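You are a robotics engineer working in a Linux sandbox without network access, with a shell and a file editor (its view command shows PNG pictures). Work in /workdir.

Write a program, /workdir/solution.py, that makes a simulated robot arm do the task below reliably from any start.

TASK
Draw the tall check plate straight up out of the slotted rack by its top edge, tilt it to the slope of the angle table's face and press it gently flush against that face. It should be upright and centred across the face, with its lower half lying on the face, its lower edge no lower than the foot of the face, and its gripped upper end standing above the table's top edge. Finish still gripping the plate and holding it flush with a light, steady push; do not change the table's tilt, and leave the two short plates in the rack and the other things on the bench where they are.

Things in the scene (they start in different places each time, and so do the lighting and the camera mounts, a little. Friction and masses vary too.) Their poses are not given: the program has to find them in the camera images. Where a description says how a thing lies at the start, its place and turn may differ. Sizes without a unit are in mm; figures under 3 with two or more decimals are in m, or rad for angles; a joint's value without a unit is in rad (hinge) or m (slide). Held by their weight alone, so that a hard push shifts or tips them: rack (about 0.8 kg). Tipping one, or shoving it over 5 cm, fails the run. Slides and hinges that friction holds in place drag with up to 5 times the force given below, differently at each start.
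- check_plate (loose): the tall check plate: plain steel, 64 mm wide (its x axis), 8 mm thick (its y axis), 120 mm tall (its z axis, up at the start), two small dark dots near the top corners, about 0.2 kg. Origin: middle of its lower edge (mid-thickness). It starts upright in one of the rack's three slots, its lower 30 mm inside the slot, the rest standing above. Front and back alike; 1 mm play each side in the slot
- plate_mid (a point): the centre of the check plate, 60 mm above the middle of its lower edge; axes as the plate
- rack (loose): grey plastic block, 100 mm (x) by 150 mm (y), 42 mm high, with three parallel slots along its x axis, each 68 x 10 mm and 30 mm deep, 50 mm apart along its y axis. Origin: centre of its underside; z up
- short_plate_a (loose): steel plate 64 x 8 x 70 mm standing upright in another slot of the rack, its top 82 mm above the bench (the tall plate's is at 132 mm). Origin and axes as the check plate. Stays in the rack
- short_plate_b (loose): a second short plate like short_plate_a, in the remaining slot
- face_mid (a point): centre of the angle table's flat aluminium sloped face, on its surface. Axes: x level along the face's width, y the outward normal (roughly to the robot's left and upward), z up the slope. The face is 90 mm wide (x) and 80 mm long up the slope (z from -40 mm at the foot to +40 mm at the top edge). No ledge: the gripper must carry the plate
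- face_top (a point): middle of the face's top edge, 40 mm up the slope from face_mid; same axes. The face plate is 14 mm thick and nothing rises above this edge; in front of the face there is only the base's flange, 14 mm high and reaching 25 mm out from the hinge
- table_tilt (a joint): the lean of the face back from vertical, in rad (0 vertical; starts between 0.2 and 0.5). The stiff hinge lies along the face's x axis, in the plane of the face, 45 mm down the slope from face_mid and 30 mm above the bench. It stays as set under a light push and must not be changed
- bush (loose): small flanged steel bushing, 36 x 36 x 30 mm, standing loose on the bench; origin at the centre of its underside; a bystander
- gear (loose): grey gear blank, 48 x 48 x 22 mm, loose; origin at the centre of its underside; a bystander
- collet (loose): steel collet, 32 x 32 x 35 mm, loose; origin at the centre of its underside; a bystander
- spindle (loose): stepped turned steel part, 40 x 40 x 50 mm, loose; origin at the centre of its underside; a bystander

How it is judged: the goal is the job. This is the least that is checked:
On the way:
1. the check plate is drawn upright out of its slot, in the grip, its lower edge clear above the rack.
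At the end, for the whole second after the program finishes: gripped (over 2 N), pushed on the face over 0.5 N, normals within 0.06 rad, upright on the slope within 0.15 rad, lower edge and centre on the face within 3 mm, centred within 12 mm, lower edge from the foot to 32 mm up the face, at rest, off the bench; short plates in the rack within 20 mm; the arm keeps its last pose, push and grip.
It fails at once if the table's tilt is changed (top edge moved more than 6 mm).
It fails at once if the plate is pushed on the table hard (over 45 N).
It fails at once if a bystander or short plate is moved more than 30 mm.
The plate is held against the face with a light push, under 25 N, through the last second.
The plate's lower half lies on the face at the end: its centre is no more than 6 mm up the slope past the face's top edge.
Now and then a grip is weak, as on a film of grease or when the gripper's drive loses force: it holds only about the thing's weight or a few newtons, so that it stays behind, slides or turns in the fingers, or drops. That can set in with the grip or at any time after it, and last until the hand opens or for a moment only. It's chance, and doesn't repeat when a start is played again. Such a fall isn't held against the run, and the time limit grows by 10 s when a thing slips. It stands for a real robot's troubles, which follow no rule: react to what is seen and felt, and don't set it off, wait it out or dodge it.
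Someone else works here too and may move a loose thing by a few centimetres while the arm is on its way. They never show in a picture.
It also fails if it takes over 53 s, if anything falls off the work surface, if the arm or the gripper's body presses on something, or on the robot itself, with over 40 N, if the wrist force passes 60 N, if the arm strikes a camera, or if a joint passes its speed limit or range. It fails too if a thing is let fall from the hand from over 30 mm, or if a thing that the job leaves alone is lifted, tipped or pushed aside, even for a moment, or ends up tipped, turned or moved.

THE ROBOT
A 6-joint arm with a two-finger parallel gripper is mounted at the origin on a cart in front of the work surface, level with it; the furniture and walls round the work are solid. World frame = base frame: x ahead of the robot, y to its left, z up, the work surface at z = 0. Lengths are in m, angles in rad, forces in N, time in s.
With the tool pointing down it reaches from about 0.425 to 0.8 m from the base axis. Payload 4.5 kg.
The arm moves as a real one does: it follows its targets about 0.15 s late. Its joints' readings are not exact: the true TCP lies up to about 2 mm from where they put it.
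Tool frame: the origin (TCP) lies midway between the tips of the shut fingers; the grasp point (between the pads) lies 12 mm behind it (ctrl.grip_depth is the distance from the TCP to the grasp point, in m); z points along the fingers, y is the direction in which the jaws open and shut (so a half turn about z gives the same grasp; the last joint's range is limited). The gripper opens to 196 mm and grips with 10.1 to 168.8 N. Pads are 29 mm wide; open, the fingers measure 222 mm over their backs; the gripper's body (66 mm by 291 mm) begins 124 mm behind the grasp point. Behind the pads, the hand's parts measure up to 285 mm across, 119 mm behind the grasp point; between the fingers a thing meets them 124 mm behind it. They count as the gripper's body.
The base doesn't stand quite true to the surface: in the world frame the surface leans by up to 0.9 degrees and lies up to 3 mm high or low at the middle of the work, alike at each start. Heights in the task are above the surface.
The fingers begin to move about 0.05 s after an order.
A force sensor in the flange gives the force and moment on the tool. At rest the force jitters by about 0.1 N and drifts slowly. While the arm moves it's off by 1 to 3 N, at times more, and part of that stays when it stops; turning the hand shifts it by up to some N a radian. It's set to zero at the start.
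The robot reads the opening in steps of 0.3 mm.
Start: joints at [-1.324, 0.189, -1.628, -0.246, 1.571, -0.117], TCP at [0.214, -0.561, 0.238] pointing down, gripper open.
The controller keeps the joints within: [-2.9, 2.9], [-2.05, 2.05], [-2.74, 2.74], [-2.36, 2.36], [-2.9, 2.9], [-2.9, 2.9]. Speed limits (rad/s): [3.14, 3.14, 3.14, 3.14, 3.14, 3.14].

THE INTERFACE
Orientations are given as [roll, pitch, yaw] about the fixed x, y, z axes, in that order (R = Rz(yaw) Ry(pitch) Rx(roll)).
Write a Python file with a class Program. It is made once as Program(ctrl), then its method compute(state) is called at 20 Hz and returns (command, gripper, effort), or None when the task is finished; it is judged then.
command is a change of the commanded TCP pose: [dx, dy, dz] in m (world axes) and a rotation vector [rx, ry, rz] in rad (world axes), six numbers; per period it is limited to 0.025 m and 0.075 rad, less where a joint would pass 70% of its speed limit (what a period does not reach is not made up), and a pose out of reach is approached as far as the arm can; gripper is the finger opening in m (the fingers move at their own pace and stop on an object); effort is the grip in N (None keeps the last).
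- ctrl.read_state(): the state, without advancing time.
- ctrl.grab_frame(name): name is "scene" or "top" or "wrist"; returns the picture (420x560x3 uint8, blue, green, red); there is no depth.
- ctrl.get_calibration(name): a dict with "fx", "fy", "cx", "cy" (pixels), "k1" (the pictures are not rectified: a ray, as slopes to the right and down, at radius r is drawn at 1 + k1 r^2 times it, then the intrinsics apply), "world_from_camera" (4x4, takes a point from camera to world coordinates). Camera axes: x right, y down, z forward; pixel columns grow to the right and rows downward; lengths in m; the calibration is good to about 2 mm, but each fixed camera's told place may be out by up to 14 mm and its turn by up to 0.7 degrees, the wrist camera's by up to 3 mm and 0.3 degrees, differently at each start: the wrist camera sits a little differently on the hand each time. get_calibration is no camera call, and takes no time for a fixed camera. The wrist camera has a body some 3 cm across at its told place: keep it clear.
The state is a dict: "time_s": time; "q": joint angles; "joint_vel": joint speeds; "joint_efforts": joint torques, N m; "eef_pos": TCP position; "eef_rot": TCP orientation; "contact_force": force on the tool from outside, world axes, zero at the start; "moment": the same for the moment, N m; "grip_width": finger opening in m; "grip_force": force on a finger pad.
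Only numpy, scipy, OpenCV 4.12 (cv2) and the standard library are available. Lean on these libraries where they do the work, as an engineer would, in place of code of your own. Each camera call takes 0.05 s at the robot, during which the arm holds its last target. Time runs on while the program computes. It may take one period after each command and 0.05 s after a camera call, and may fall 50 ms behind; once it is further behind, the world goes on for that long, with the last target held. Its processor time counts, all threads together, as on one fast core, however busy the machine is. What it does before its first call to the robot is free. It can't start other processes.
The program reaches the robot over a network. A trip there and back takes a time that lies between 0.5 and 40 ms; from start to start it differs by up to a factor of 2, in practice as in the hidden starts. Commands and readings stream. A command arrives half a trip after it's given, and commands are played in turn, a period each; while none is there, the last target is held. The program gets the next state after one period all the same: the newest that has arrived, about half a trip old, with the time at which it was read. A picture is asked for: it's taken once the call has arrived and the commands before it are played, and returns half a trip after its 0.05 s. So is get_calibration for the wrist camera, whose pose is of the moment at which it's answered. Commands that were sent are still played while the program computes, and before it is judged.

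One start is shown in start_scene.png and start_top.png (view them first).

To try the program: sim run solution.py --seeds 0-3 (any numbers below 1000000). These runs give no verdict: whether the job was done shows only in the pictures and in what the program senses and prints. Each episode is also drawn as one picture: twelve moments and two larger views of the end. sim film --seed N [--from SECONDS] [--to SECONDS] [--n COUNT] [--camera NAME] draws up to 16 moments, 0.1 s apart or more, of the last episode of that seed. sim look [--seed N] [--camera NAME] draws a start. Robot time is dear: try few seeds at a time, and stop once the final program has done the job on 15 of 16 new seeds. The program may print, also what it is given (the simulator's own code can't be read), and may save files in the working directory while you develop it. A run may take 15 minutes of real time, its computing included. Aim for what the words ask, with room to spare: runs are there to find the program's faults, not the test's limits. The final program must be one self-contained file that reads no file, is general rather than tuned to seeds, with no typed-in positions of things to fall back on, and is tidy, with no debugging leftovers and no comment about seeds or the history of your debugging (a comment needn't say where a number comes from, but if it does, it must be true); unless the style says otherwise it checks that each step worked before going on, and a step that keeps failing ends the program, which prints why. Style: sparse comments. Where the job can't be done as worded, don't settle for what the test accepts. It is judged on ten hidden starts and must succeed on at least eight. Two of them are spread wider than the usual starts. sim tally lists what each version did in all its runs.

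View /workdir/start_scene.png

View /workdir/start_top.png

```bash
cd /workdir; ls -la; sim --help; sim run --help; sim look --help; sim film --help; nproc; python3 -V
```

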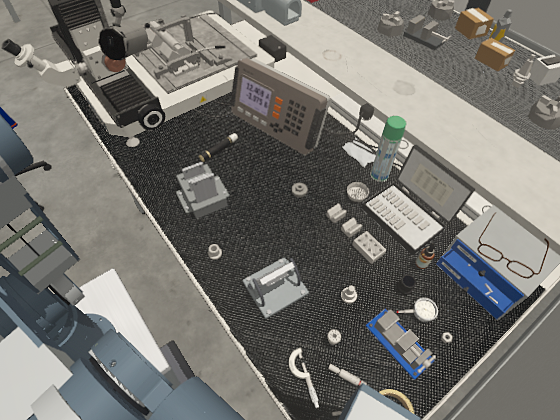

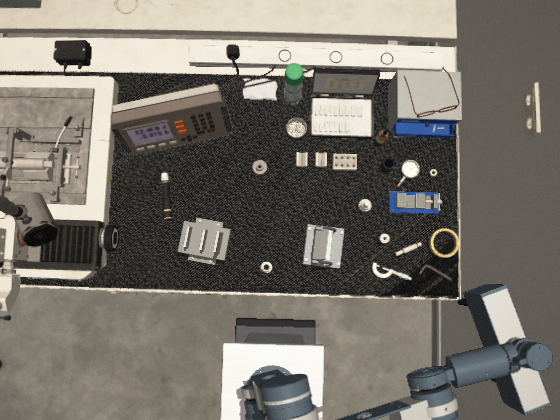

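```text
total 876
drwxr-xr-x  3 agent agent   4096 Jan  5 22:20 .
drwxr-xr-x 23 root  root    4096 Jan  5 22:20 ..
drwxr-xr-x  2 agent agent   4096 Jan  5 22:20 pics
-rw-r--r--  1 agent agent 457518 Jan  1  1970 start_scene.png
-rw-r--r--  1 agent agent 424365 Jan  1  1970 start_top.png
usage: sim [-h] {run,look,film,tally} ...

positional arguments:
  {run,look,film,tally}

options:
  -h, --help            show this help message and exit
usage: sim run [-h] [--seeds SEEDS] [--film] program

positional arguments:
  program

options:
  -h, --help     show this help message and exit
  --seeds SEEDS
  --film
usage: sim look [-h] [--seed SEED] [--camera CAMERA]

options:
  -h, --help       show this help message and exit
  --seed SEED
  --camera CAMERA
usage: sim film [-h] [--seed SEED] [--from START] [--to STOP] [--n N]
                [--camera CAMERA]

options:
  -h, --help       show this help message and exit
  --seed SEED
  --from START
  --to STOP
  --n N
  --camera CAMERA
4
Python 3.13.15
```

```bash
cd /workdir; for s in 0 1 2 3 4 5; do sim look --seed $s --camera top; done; sim look --seed 0 --camera wrist; ls pics; cat > p0.py <<E
import numpy as np
np.set_printoptions(precision=4,suppress=True)
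class Program:
    def __init__(s,c):
        s.c=c
        print(c.read_state(), c.grip_depth, [a for a in dir(c) if a[0]!='_'])
        for n in ('scene','top','wrist'): print(n,c.get_calibration(n))
    def compute(s,st): return None
E
sim run p0.py --seeds 0
```

```text
picture: /workdir/pics/look_1.png
picture: /workdir/pics/look_2.png
picture: /workdir/pics/look_3.png
picture: /workdir/pics/look_4.png
picture: /workdir/pics/look_5.png
picture: /workdir/pics/look_6.png
picture: /workdir/pics/look_7.png
look_1.png
look_2.png
look_3.png
look_4.png
look_5.png
look_6.png
look_7.png
seed 0: ran (1.31 s)
  peaks (forces smoothed over 0.04 s; joint_speed as a share of its limit): {'wrist_N': 0.03, 'joint_speed': 0.0}
  printed:
    {'time_s': 0.0, 'q': array([-1.324 ,  0.1893, -1.6288, -0.2456,  1.5708, -0.117 ]), 'joint_vel': array([ 0.0004, -0.0004, -0.0013, -0.0003, -0.0006, -0.0001]), 'joint_efforts': array([  0.0993, -37.0924,  29.2767,  -8.2494,  -0.0028,   0.0097]), 'eef_pos': array([ 0.2134, -0.5603,  0.2377]), 'eef_rot': array([-3.1414,  0.0016, -1.207 ]), 'contact_force': array([0., 0., 0.]), 'moment': array([-0.    , -0.0004,  0.0002]), 'grip_force': 0.0, 'grip_width': 0.196603} 0.0115 ['IKError', 'get_calibration', 'grab_frame', 'grip_depth', 'read_state']
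    scene {'fx': 388.3019047128745, 'fy': 388.3019047128745, 'cx': 278.86855242575683, 'cy': 206.8836617422215, 'k1': -0.03916250603272924, 'world_from_camera': array([[ 0.7914, -0.5093,  0.3382,  0.2154],
           [-0.6105, -0.629 ,  0.4814, -0.5259],
           [-0.0325, -0.5874, -0.8086,  0.9278],
           [ 0.    ,  0.    ,  0.    ,  1.    ]])}
    top {'fx': 539.75084079196, 'fy': 539.75084079196, 'cx': 282.29624829347233, 'cy': 205.61528609123675, 'k1': -0.07223445967748295, 'world_from_camera': array([[-0.003 , -0.9926,  0.1214,  0.3933],
           [-1.    ,  0.0034,  0.0024, -0.0046],
           [-0.0028, -0.1214, -0.9926,  1.7487],
           [ 0.    ,  0.    ,  0.    ,  1.    ]])}
    wrist {'fx': 426.83580016001576, 'fy': 426.83580016001576, 'cx': 277.59564259260577, 'cy': 213.6693596050764, 'k1': -0.1368111954167755, 'world_from_camera': array([[-0.9344, -0.3491, -0.0703,  0.2406],
           [-0.3561,  0.9161,  0.1843, -0.625 ],
           [ 0.0001,  0.1973, -0.9803,  0.4832],
           [ 0.    ,  0.    ,  0.    ,  1.    ]])}
1 run
```

```bash
cd /workdir; python3 -c "
import cv2,numpy as np
im=[cv2.resize(cv2.imread(f'pics/look_{i}.png')[60:320,90:470],None,fx=1.7,fy=1.7,interpolation=cv2.INTER_CUBIC) for i in range(1,7)]
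cv2.imwrite('m.png',np.vstack([np.hstack(im[i:i+2]) for i in (0,2,4)]))"
```

View /workdir/m.png

View /workdir/pics/look_7.png

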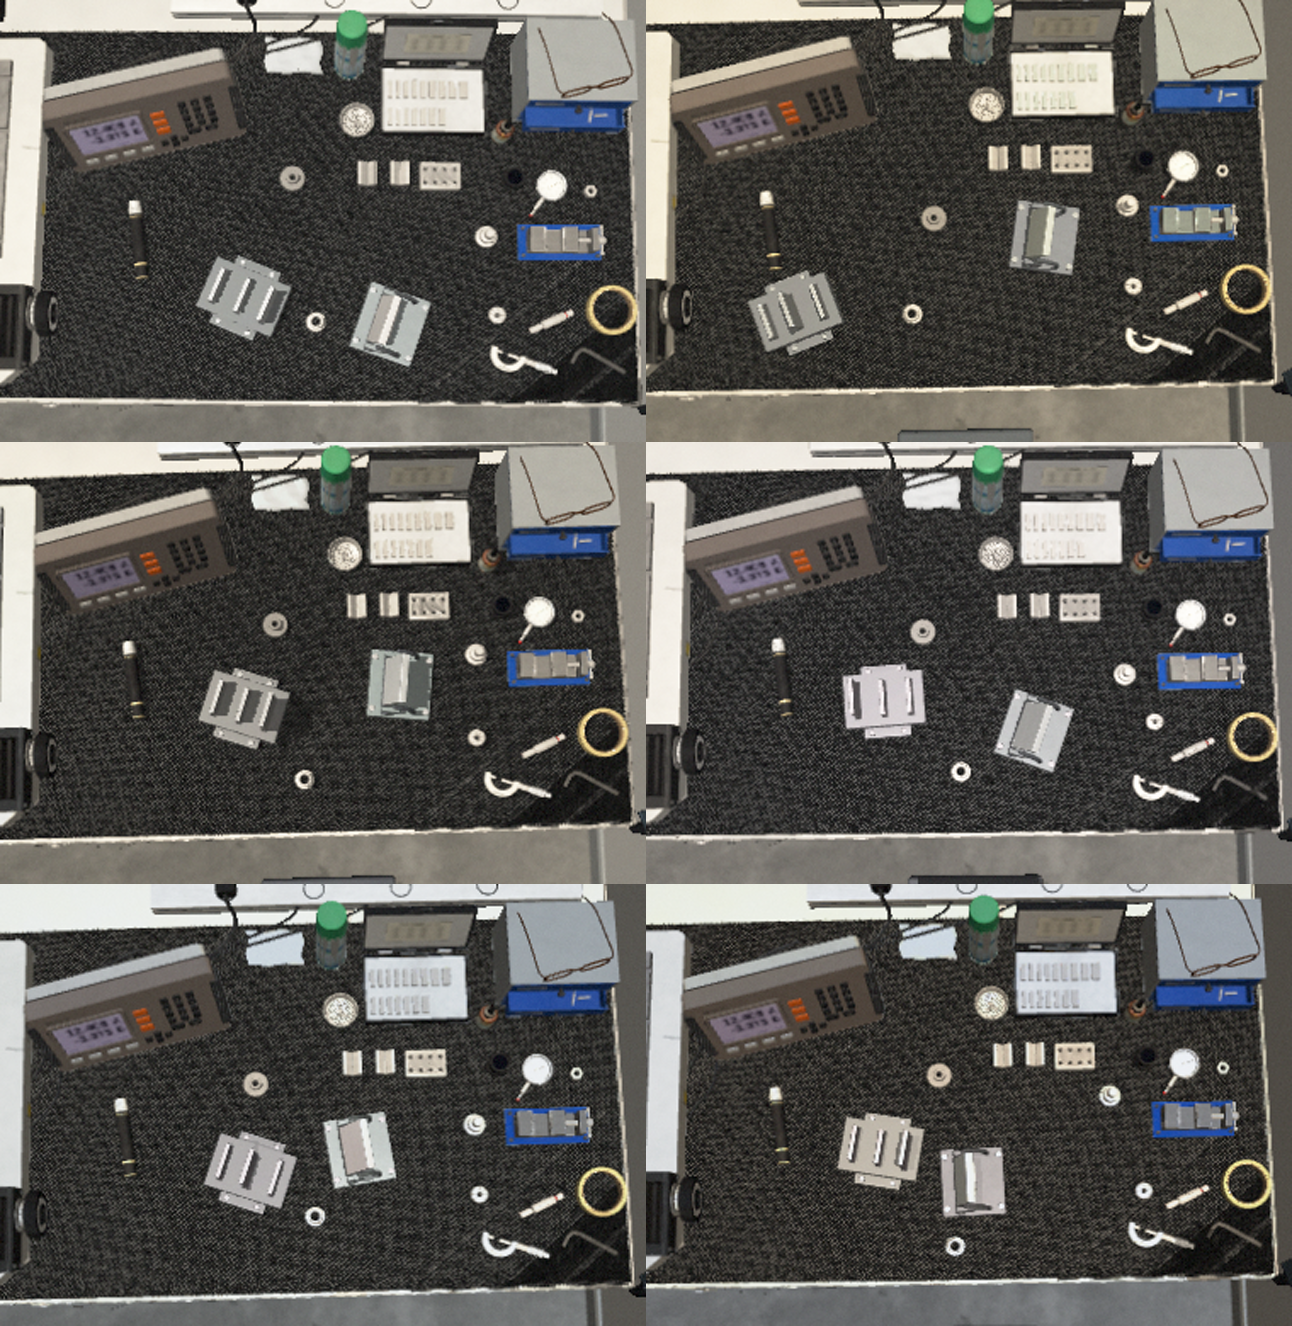

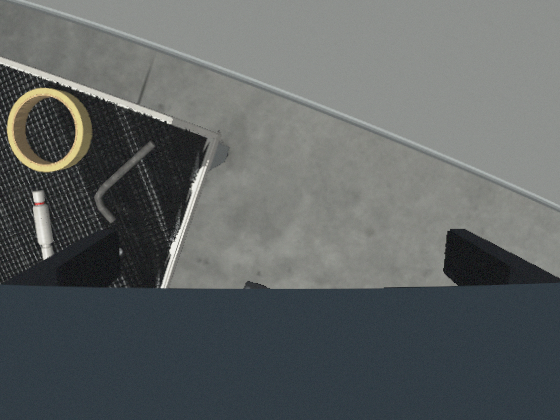

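```bash
cd /workdir; mkdir -p d; cat > p1.py <<'E'
import numpy as np, cv2, pickle, time
from scipy.spatial.transform import Rotation as Rot
np.set_printoptions(precision=4,suppress=True)
def back(cal,uv,z):
    K=np.array([[cal['fx'],0,cal['cx']],[0,cal['fy'],cal['cy']],[0,0,1]])
    r=cv2.undistortPoints(np.array(uv,float).reshape(-1,1,2),K,np.array([cal['k1'],0,0,0])).reshape(-1,2)
    T=cal['world_from_camera'];d=np.c_[r,np.ones(len(r))]@T[:3,:3].T
    return T[:3,3]+d*((z-T[2,3])/d[:,2:])
def down(yaw,roll=0,pitch=0): return Rot.from_euler('z',yaw)*Rot.from_euler('x',roll)*Rot.from_euler('y',pitch)*Rot.from_euler('x',np.pi)
class Program:
    def __init__(s,c):
        s.c=c;s.st=c.read_state();s.p=s.st['eef_pos'].copy();s.R=Rot.from_euler('xyz',s.st['eef_rot']);s.g=s.run();s.w=.196;s.D=[];s.L=[]
    def snap(s,n):
        im=s.c.grab_frame(n);cal=s.c.get_calibration(n);s.D.append((n,im,cal,s.st));return im,cal
    def move(s,p,R):
        p0,R0=s.p,s.R;rv=(R*R0.inv()).as_rotvec();n=int(max(np.linalg.norm(p-p0)/.013,np.linalg.norm(rv)/.035,8))
        for i in range(1,n+1):
            u=.5-.5*np.cos(np.pi*i/n);pp=p0+u*(p-p0);RR=Rot.from_rotvec(rv*u)*R0
            c=np.r_[pp-s.p,(RR*s.R.inv()).as_rotvec()];s.p,s.R=pp,RR;yield c
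        for i in range(10): yield np.zeros(6)
        print(round(s.st['time_s'],2),s.p,s.st['eef_pos']-s.p,s.st['q'],s.st['contact_force'],s.st['moment'])
    def run(s):
        im,cal=s.snap('top');s.snap('scene')
        m=(cv2.GaussianBlur(cv2.cvtColor(im,6),(0,0),1)>85).astype('u1')
        m=cv2.morphologyEx(m,cv2.MORPH_CLOSE,np.ones((3,3)))
        B=[]
        for c in cv2.findContours(m,cv2.RETR_LIST,1)[0]:
            P=back(cal,c,.03);q=P.mean(0)
            if 1000<cv2.contourArea(c)<2600 and .35<q[0]<.78 and -.3<q[1]<.45:B.append(q)
        B.sort(key=lambda q:q[1]);print(B);t,r=B[0],B[-1]
        for o,views in ((t,[(0,-.2),(.55,-.2)]),(r,[(-.35,-.2),(0,-.2),(0,0)])):
            for roll,pitch in views:
                R=down(0,roll,pitch);c=np.array([o[0],o[1],.06])
                yield from s.move(c-R.apply([.05 if pitch else 0,0,.17 if roll else .13]),R)
                s.snap('wrist');s.snap('scene')
        pickle.dump((s.D,s.L),open(f'd/{int(cal["fx"]*1000)}.pk','wb'))
    def compute(s,st):
        s.st=st;s.L.append((st,s.p,s.R.as_matrix()));c=next(s.g,None)
        return None if c is None else (c,s.w,None)
E
sim run p1.py --seeds 0-2; ls -tr d; python3 -c "
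import cv2,numpy as np,pickle,glob
for k,f in enumerate(sorted(glob.glob('d/*.pk'))):
  D,L=pickle.load(open(f,'rb'));im=[cv2.resize(d[1][:290,60:500],None,fx=2,fy=2,interpolation=cv2.INTER_CUBIC) for d in D if d[0]=='wrist'];im.append(im[0]*0)
  cv2.imwrite(f'm{k}.png',np.vstack([np.hstack(im[i:i+2]) for i in (0,2,4)]))"
```

View /workdir/m0.png

View /workdir/m1.png

View /workdir/m2.png

```text
seed 0: ran (9.58 s)
  peaks (forces smoothed over 0.04 s; joint_speed as a share of its limit): {'wrist_N': 4.58, 'joint_speed': 0.63}
  printed:
    [array([ 0.4595, -0.1166,  0.03  ]), array([0.5122, 0.158 , 0.03  ])]
    2.42 [ 0.3847 -0.1166  0.1775] [ 0.0001 -0.0005  0.0009] [-0.5559 -0.4334 -2.5184 -0.6865  1.6766 -0.5464] [-7.3988 -3.1207 -1.5844] [-0.1219  0.8007  0.0347]
    3.82 [ 0.3767 -0.1985  0.1936] [ 0.0001 -0.0002  0.0008] [-1.0032 -0.0847 -1.9704  0.0549  2.0306 -1.0342] [-6.8227 -1.9715  0.6076] [-1.415   0.6897  0.1615]
    6.01 [0.4294 0.2118 0.2072] [ 0.0001 -0.0006  0.0008] [ 0.5701 -0.067  -2.0843 -0.4327  1.1693  0.5375] [-7.0046 -4.0886 -2.4529] [ 0.7572  0.8071 -0.0557]
    7.1 [0.4373 0.158  0.1775] [ 0.0001 -0.0002  0.0008] [ 0.2266 -0.1849 -2.3992 -0.8397  1.5252  0.2217] [-7.2524 -2.2013 -1.2216] [-0.0929  0.8028  0.0463]
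    8.14 [0.5122 0.158  0.19  ] [-0.0001 -0.0004  0.0009] [ 0.1679  0.0636 -1.9376 -0.4326  1.5703  0.1677] [-7.4012 -2.9734  0.2324] [-0.0941  0.269   0.0595]
seed 1: ran (10.48 s)
  peaks (forces smoothed over 0.04 s; joint_speed as a share of its limit): {'wrist_N': 4.49, 'joint_speed': 0.57}
  printed:
    [array([ 0.5778, -0.1371,  0.03  ]), array([0.4443, 0.3292, 0.03  ])]
    2.57 [ 0.503  -0.1371  0.1775] [-0.     -0.0005  0.0007] [-0.4562 -0.032  -2.2583 -0.837   1.6589 -0.4479] [0.3384 5.1871 0.4206] [0.0071 0.5322 0.0871]
    3.95 [ 0.495  -0.219   0.1936] [ 0.0002 -0.0002  0.0009] [-0.8459  0.177  -1.7501 -0.0652  2.0818 -0.866 ] [1.0815 3.206  0.3212] [-1.3573  0.5282  0.0658]
    6.93 [0.3615 0.3829 0.2072] [ 0.0001 -0.0005  0.0008] [ 0.9008  0.1415 -1.7599 -0.1807  1.1966  0.8937] [ 1.0648  6.4076 -0.0198] [0.8989 0.549  0.1132]
    8.02 [0.3695 0.3292 0.1775] [ 0.0001 -0.0002  0.0007] [ 0.6656 -0.0756 -2.2782 -0.7906  1.4462  0.6554] [1.1495 5.2882 1.4657] [-0.0051  0.531   0.1002]
    9.05 [0.4443 0.3292 0.19  ] [-0.0002 -0.0003  0.0009] [ 0.5108  0.1078 -1.8882 -0.4271  1.5698  0.5106] [1.2285 5.1353 0.0254] [0.0212 0.0157 0.0886]
seed 2: ran (9.85 s)
  peaks (forces smoothed over 0.04 s; joint_speed as a share of its limit): {'wrist_N': 4.6, 'joint_speed': 0.51}
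  printed:
    [array([ 0.5997, -0.1476,  0.03  ]), array([0.5633, 0.1504, 0.03  ])]
    2.62 [ 0.5248 -0.1476  0.1775] [ 0.     -0.0005  0.0008] [-0.4557  0.0329 -2.1932 -0.837   1.6588 -0.4474] [-0.992   1.3605  0.5368] [-0.0141  0.5419 -0.0169]
    4.02 [ 0.5169 -0.2295  0.1936] [ 0.0002 -0.0002  0.0009] [-0.83    0.237  -1.6805 -0.0643  2.0863 -0.8485] [-0.8333  1.4199  0.3215] [-1.3829  0.5341 -0.0057]
    6.3 [0.4805 0.2041 0.2072] [ 0.0001 -0.0007  0.0008] [ 0.5042  0.037  -2.0049 -0.4853  1.1692  0.466 ] [ 0.0974  1.5486 -0.5504] [ 0.8782  0.5496 -0.0137]
    7.38 [0.4885 0.1504 0.1775] [ 0.0001 -0.0001  0.0008] [ 0.1843 -0.0489 -2.2888 -0.8672  1.5335  0.1802] [-0.5414  2.1595  0.2843] [-0.0235  0.5449 -0.0166]
    8.42 [0.5633 0.1504 0.19  ] [-0.0001 -0.0004  0.001 ] [ 0.1401  0.1847 -1.7967 -0.4128  1.5703  0.14  ] [-0.7831  1.6815 -0.1257] [-0.0177  0.0132 -0.0165]
seed 0 drawn, picture: /workdir/pics/film_4_0.png
seed 1 drawn, picture: /workdir/pics/film_4_1.png
seed 2 drawn, picture: /workdir/pics/film_4_2.png
3 run
539750.pk
```

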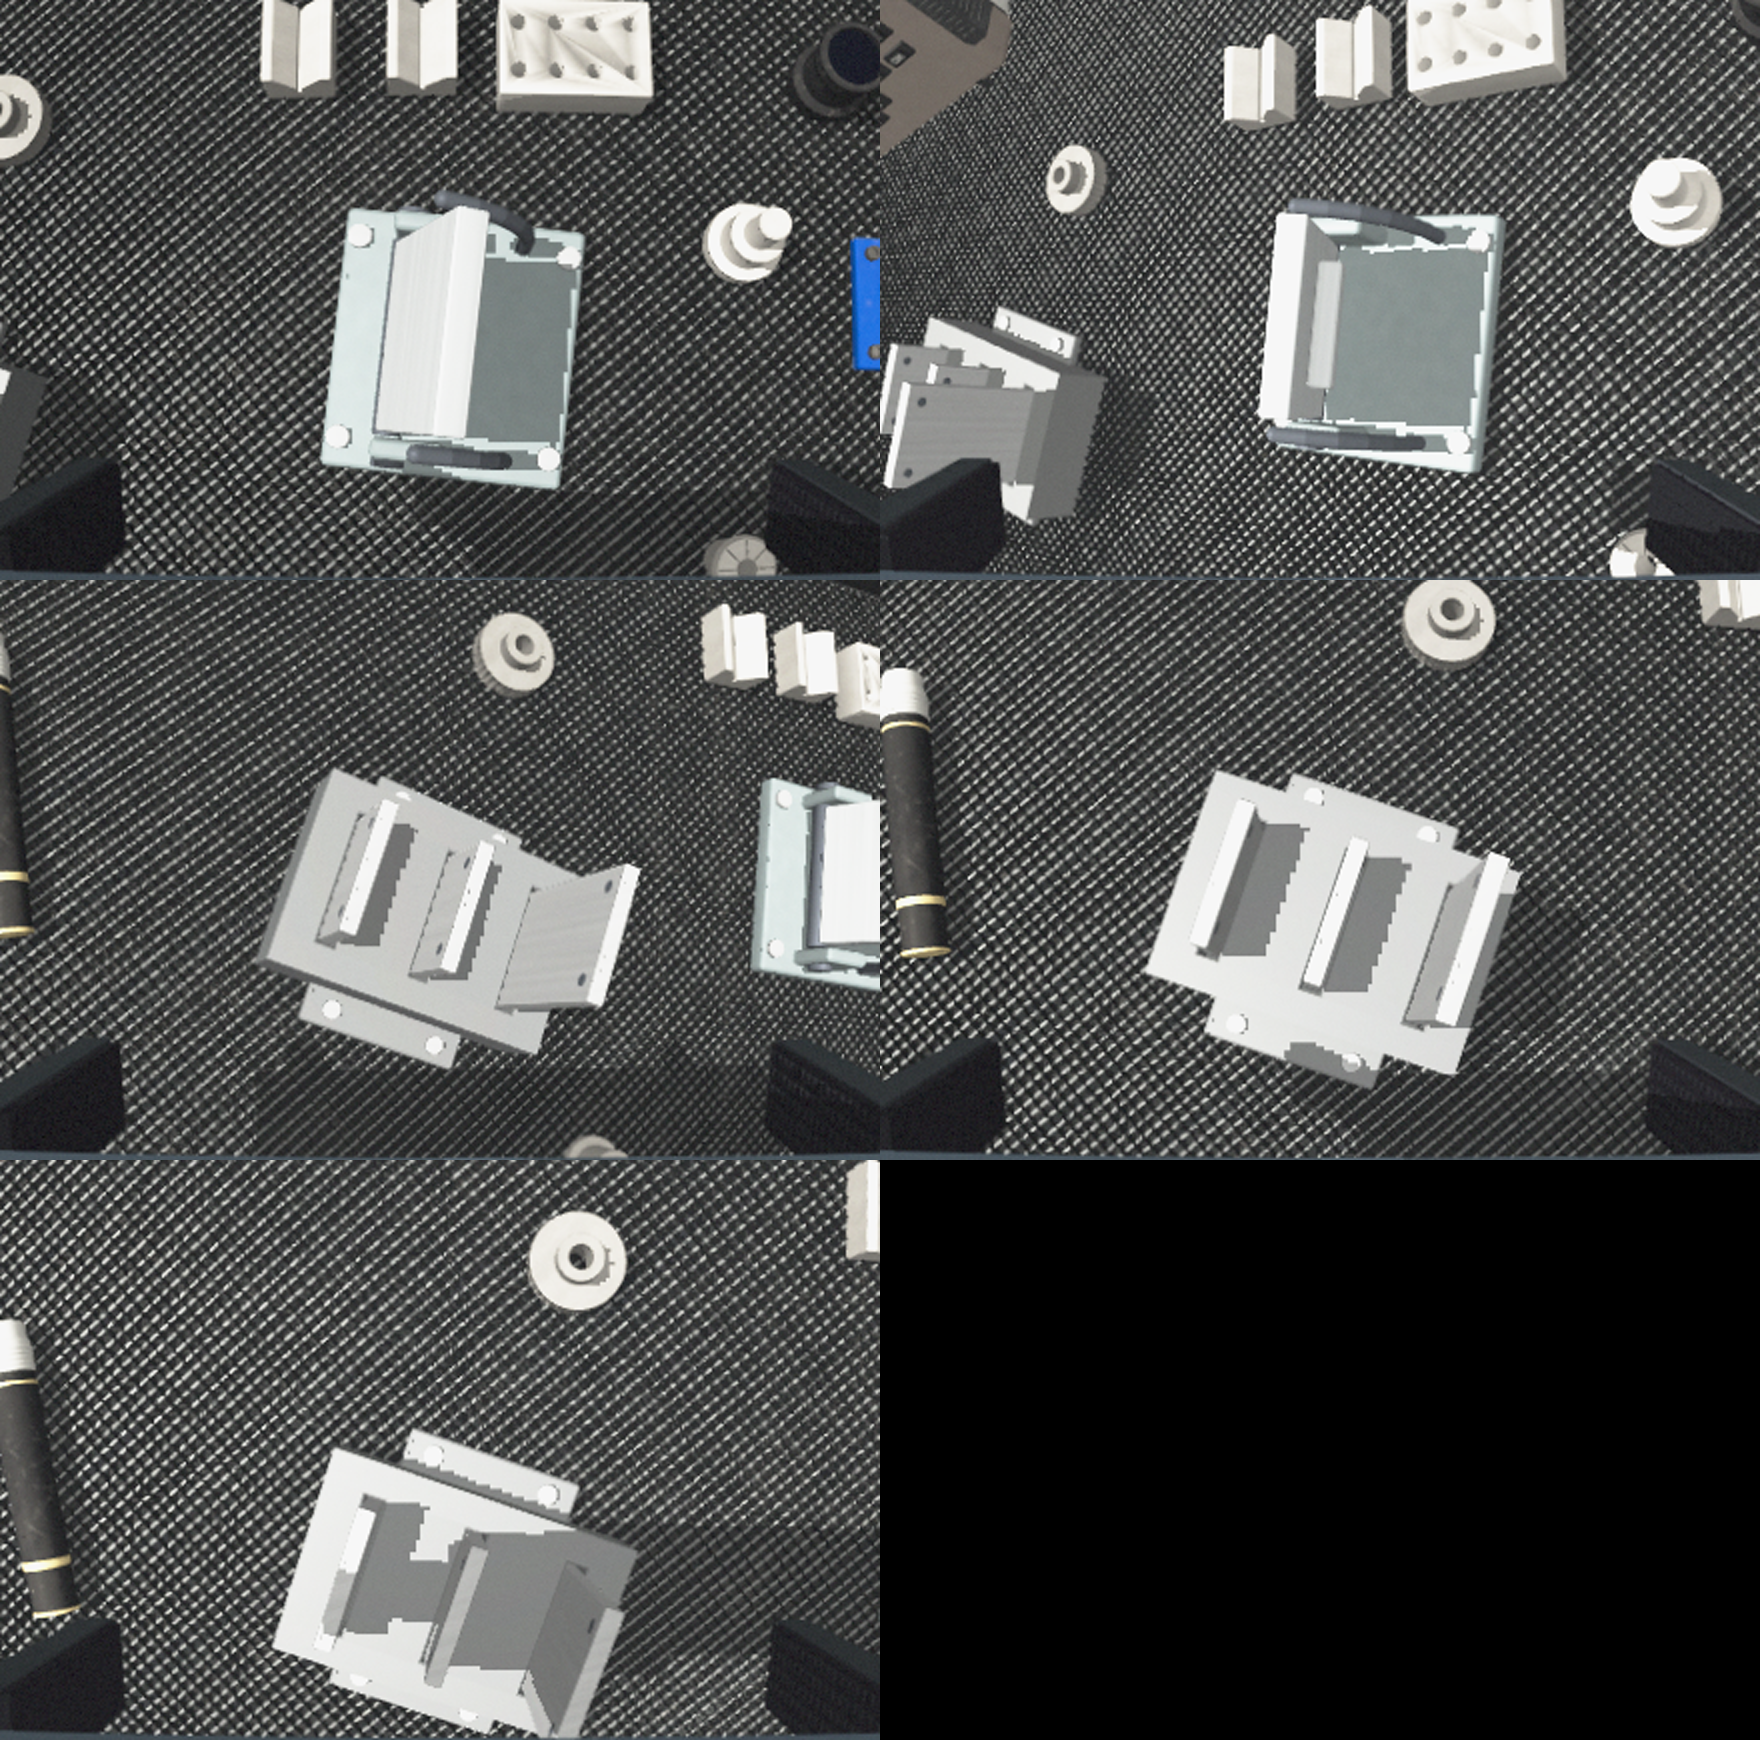

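```text
The path /workdir/m1.png does not exist. Please provide a valid path.
```

```text
The path /workdir/m2.png does not exist. Please provide a valid path.
```

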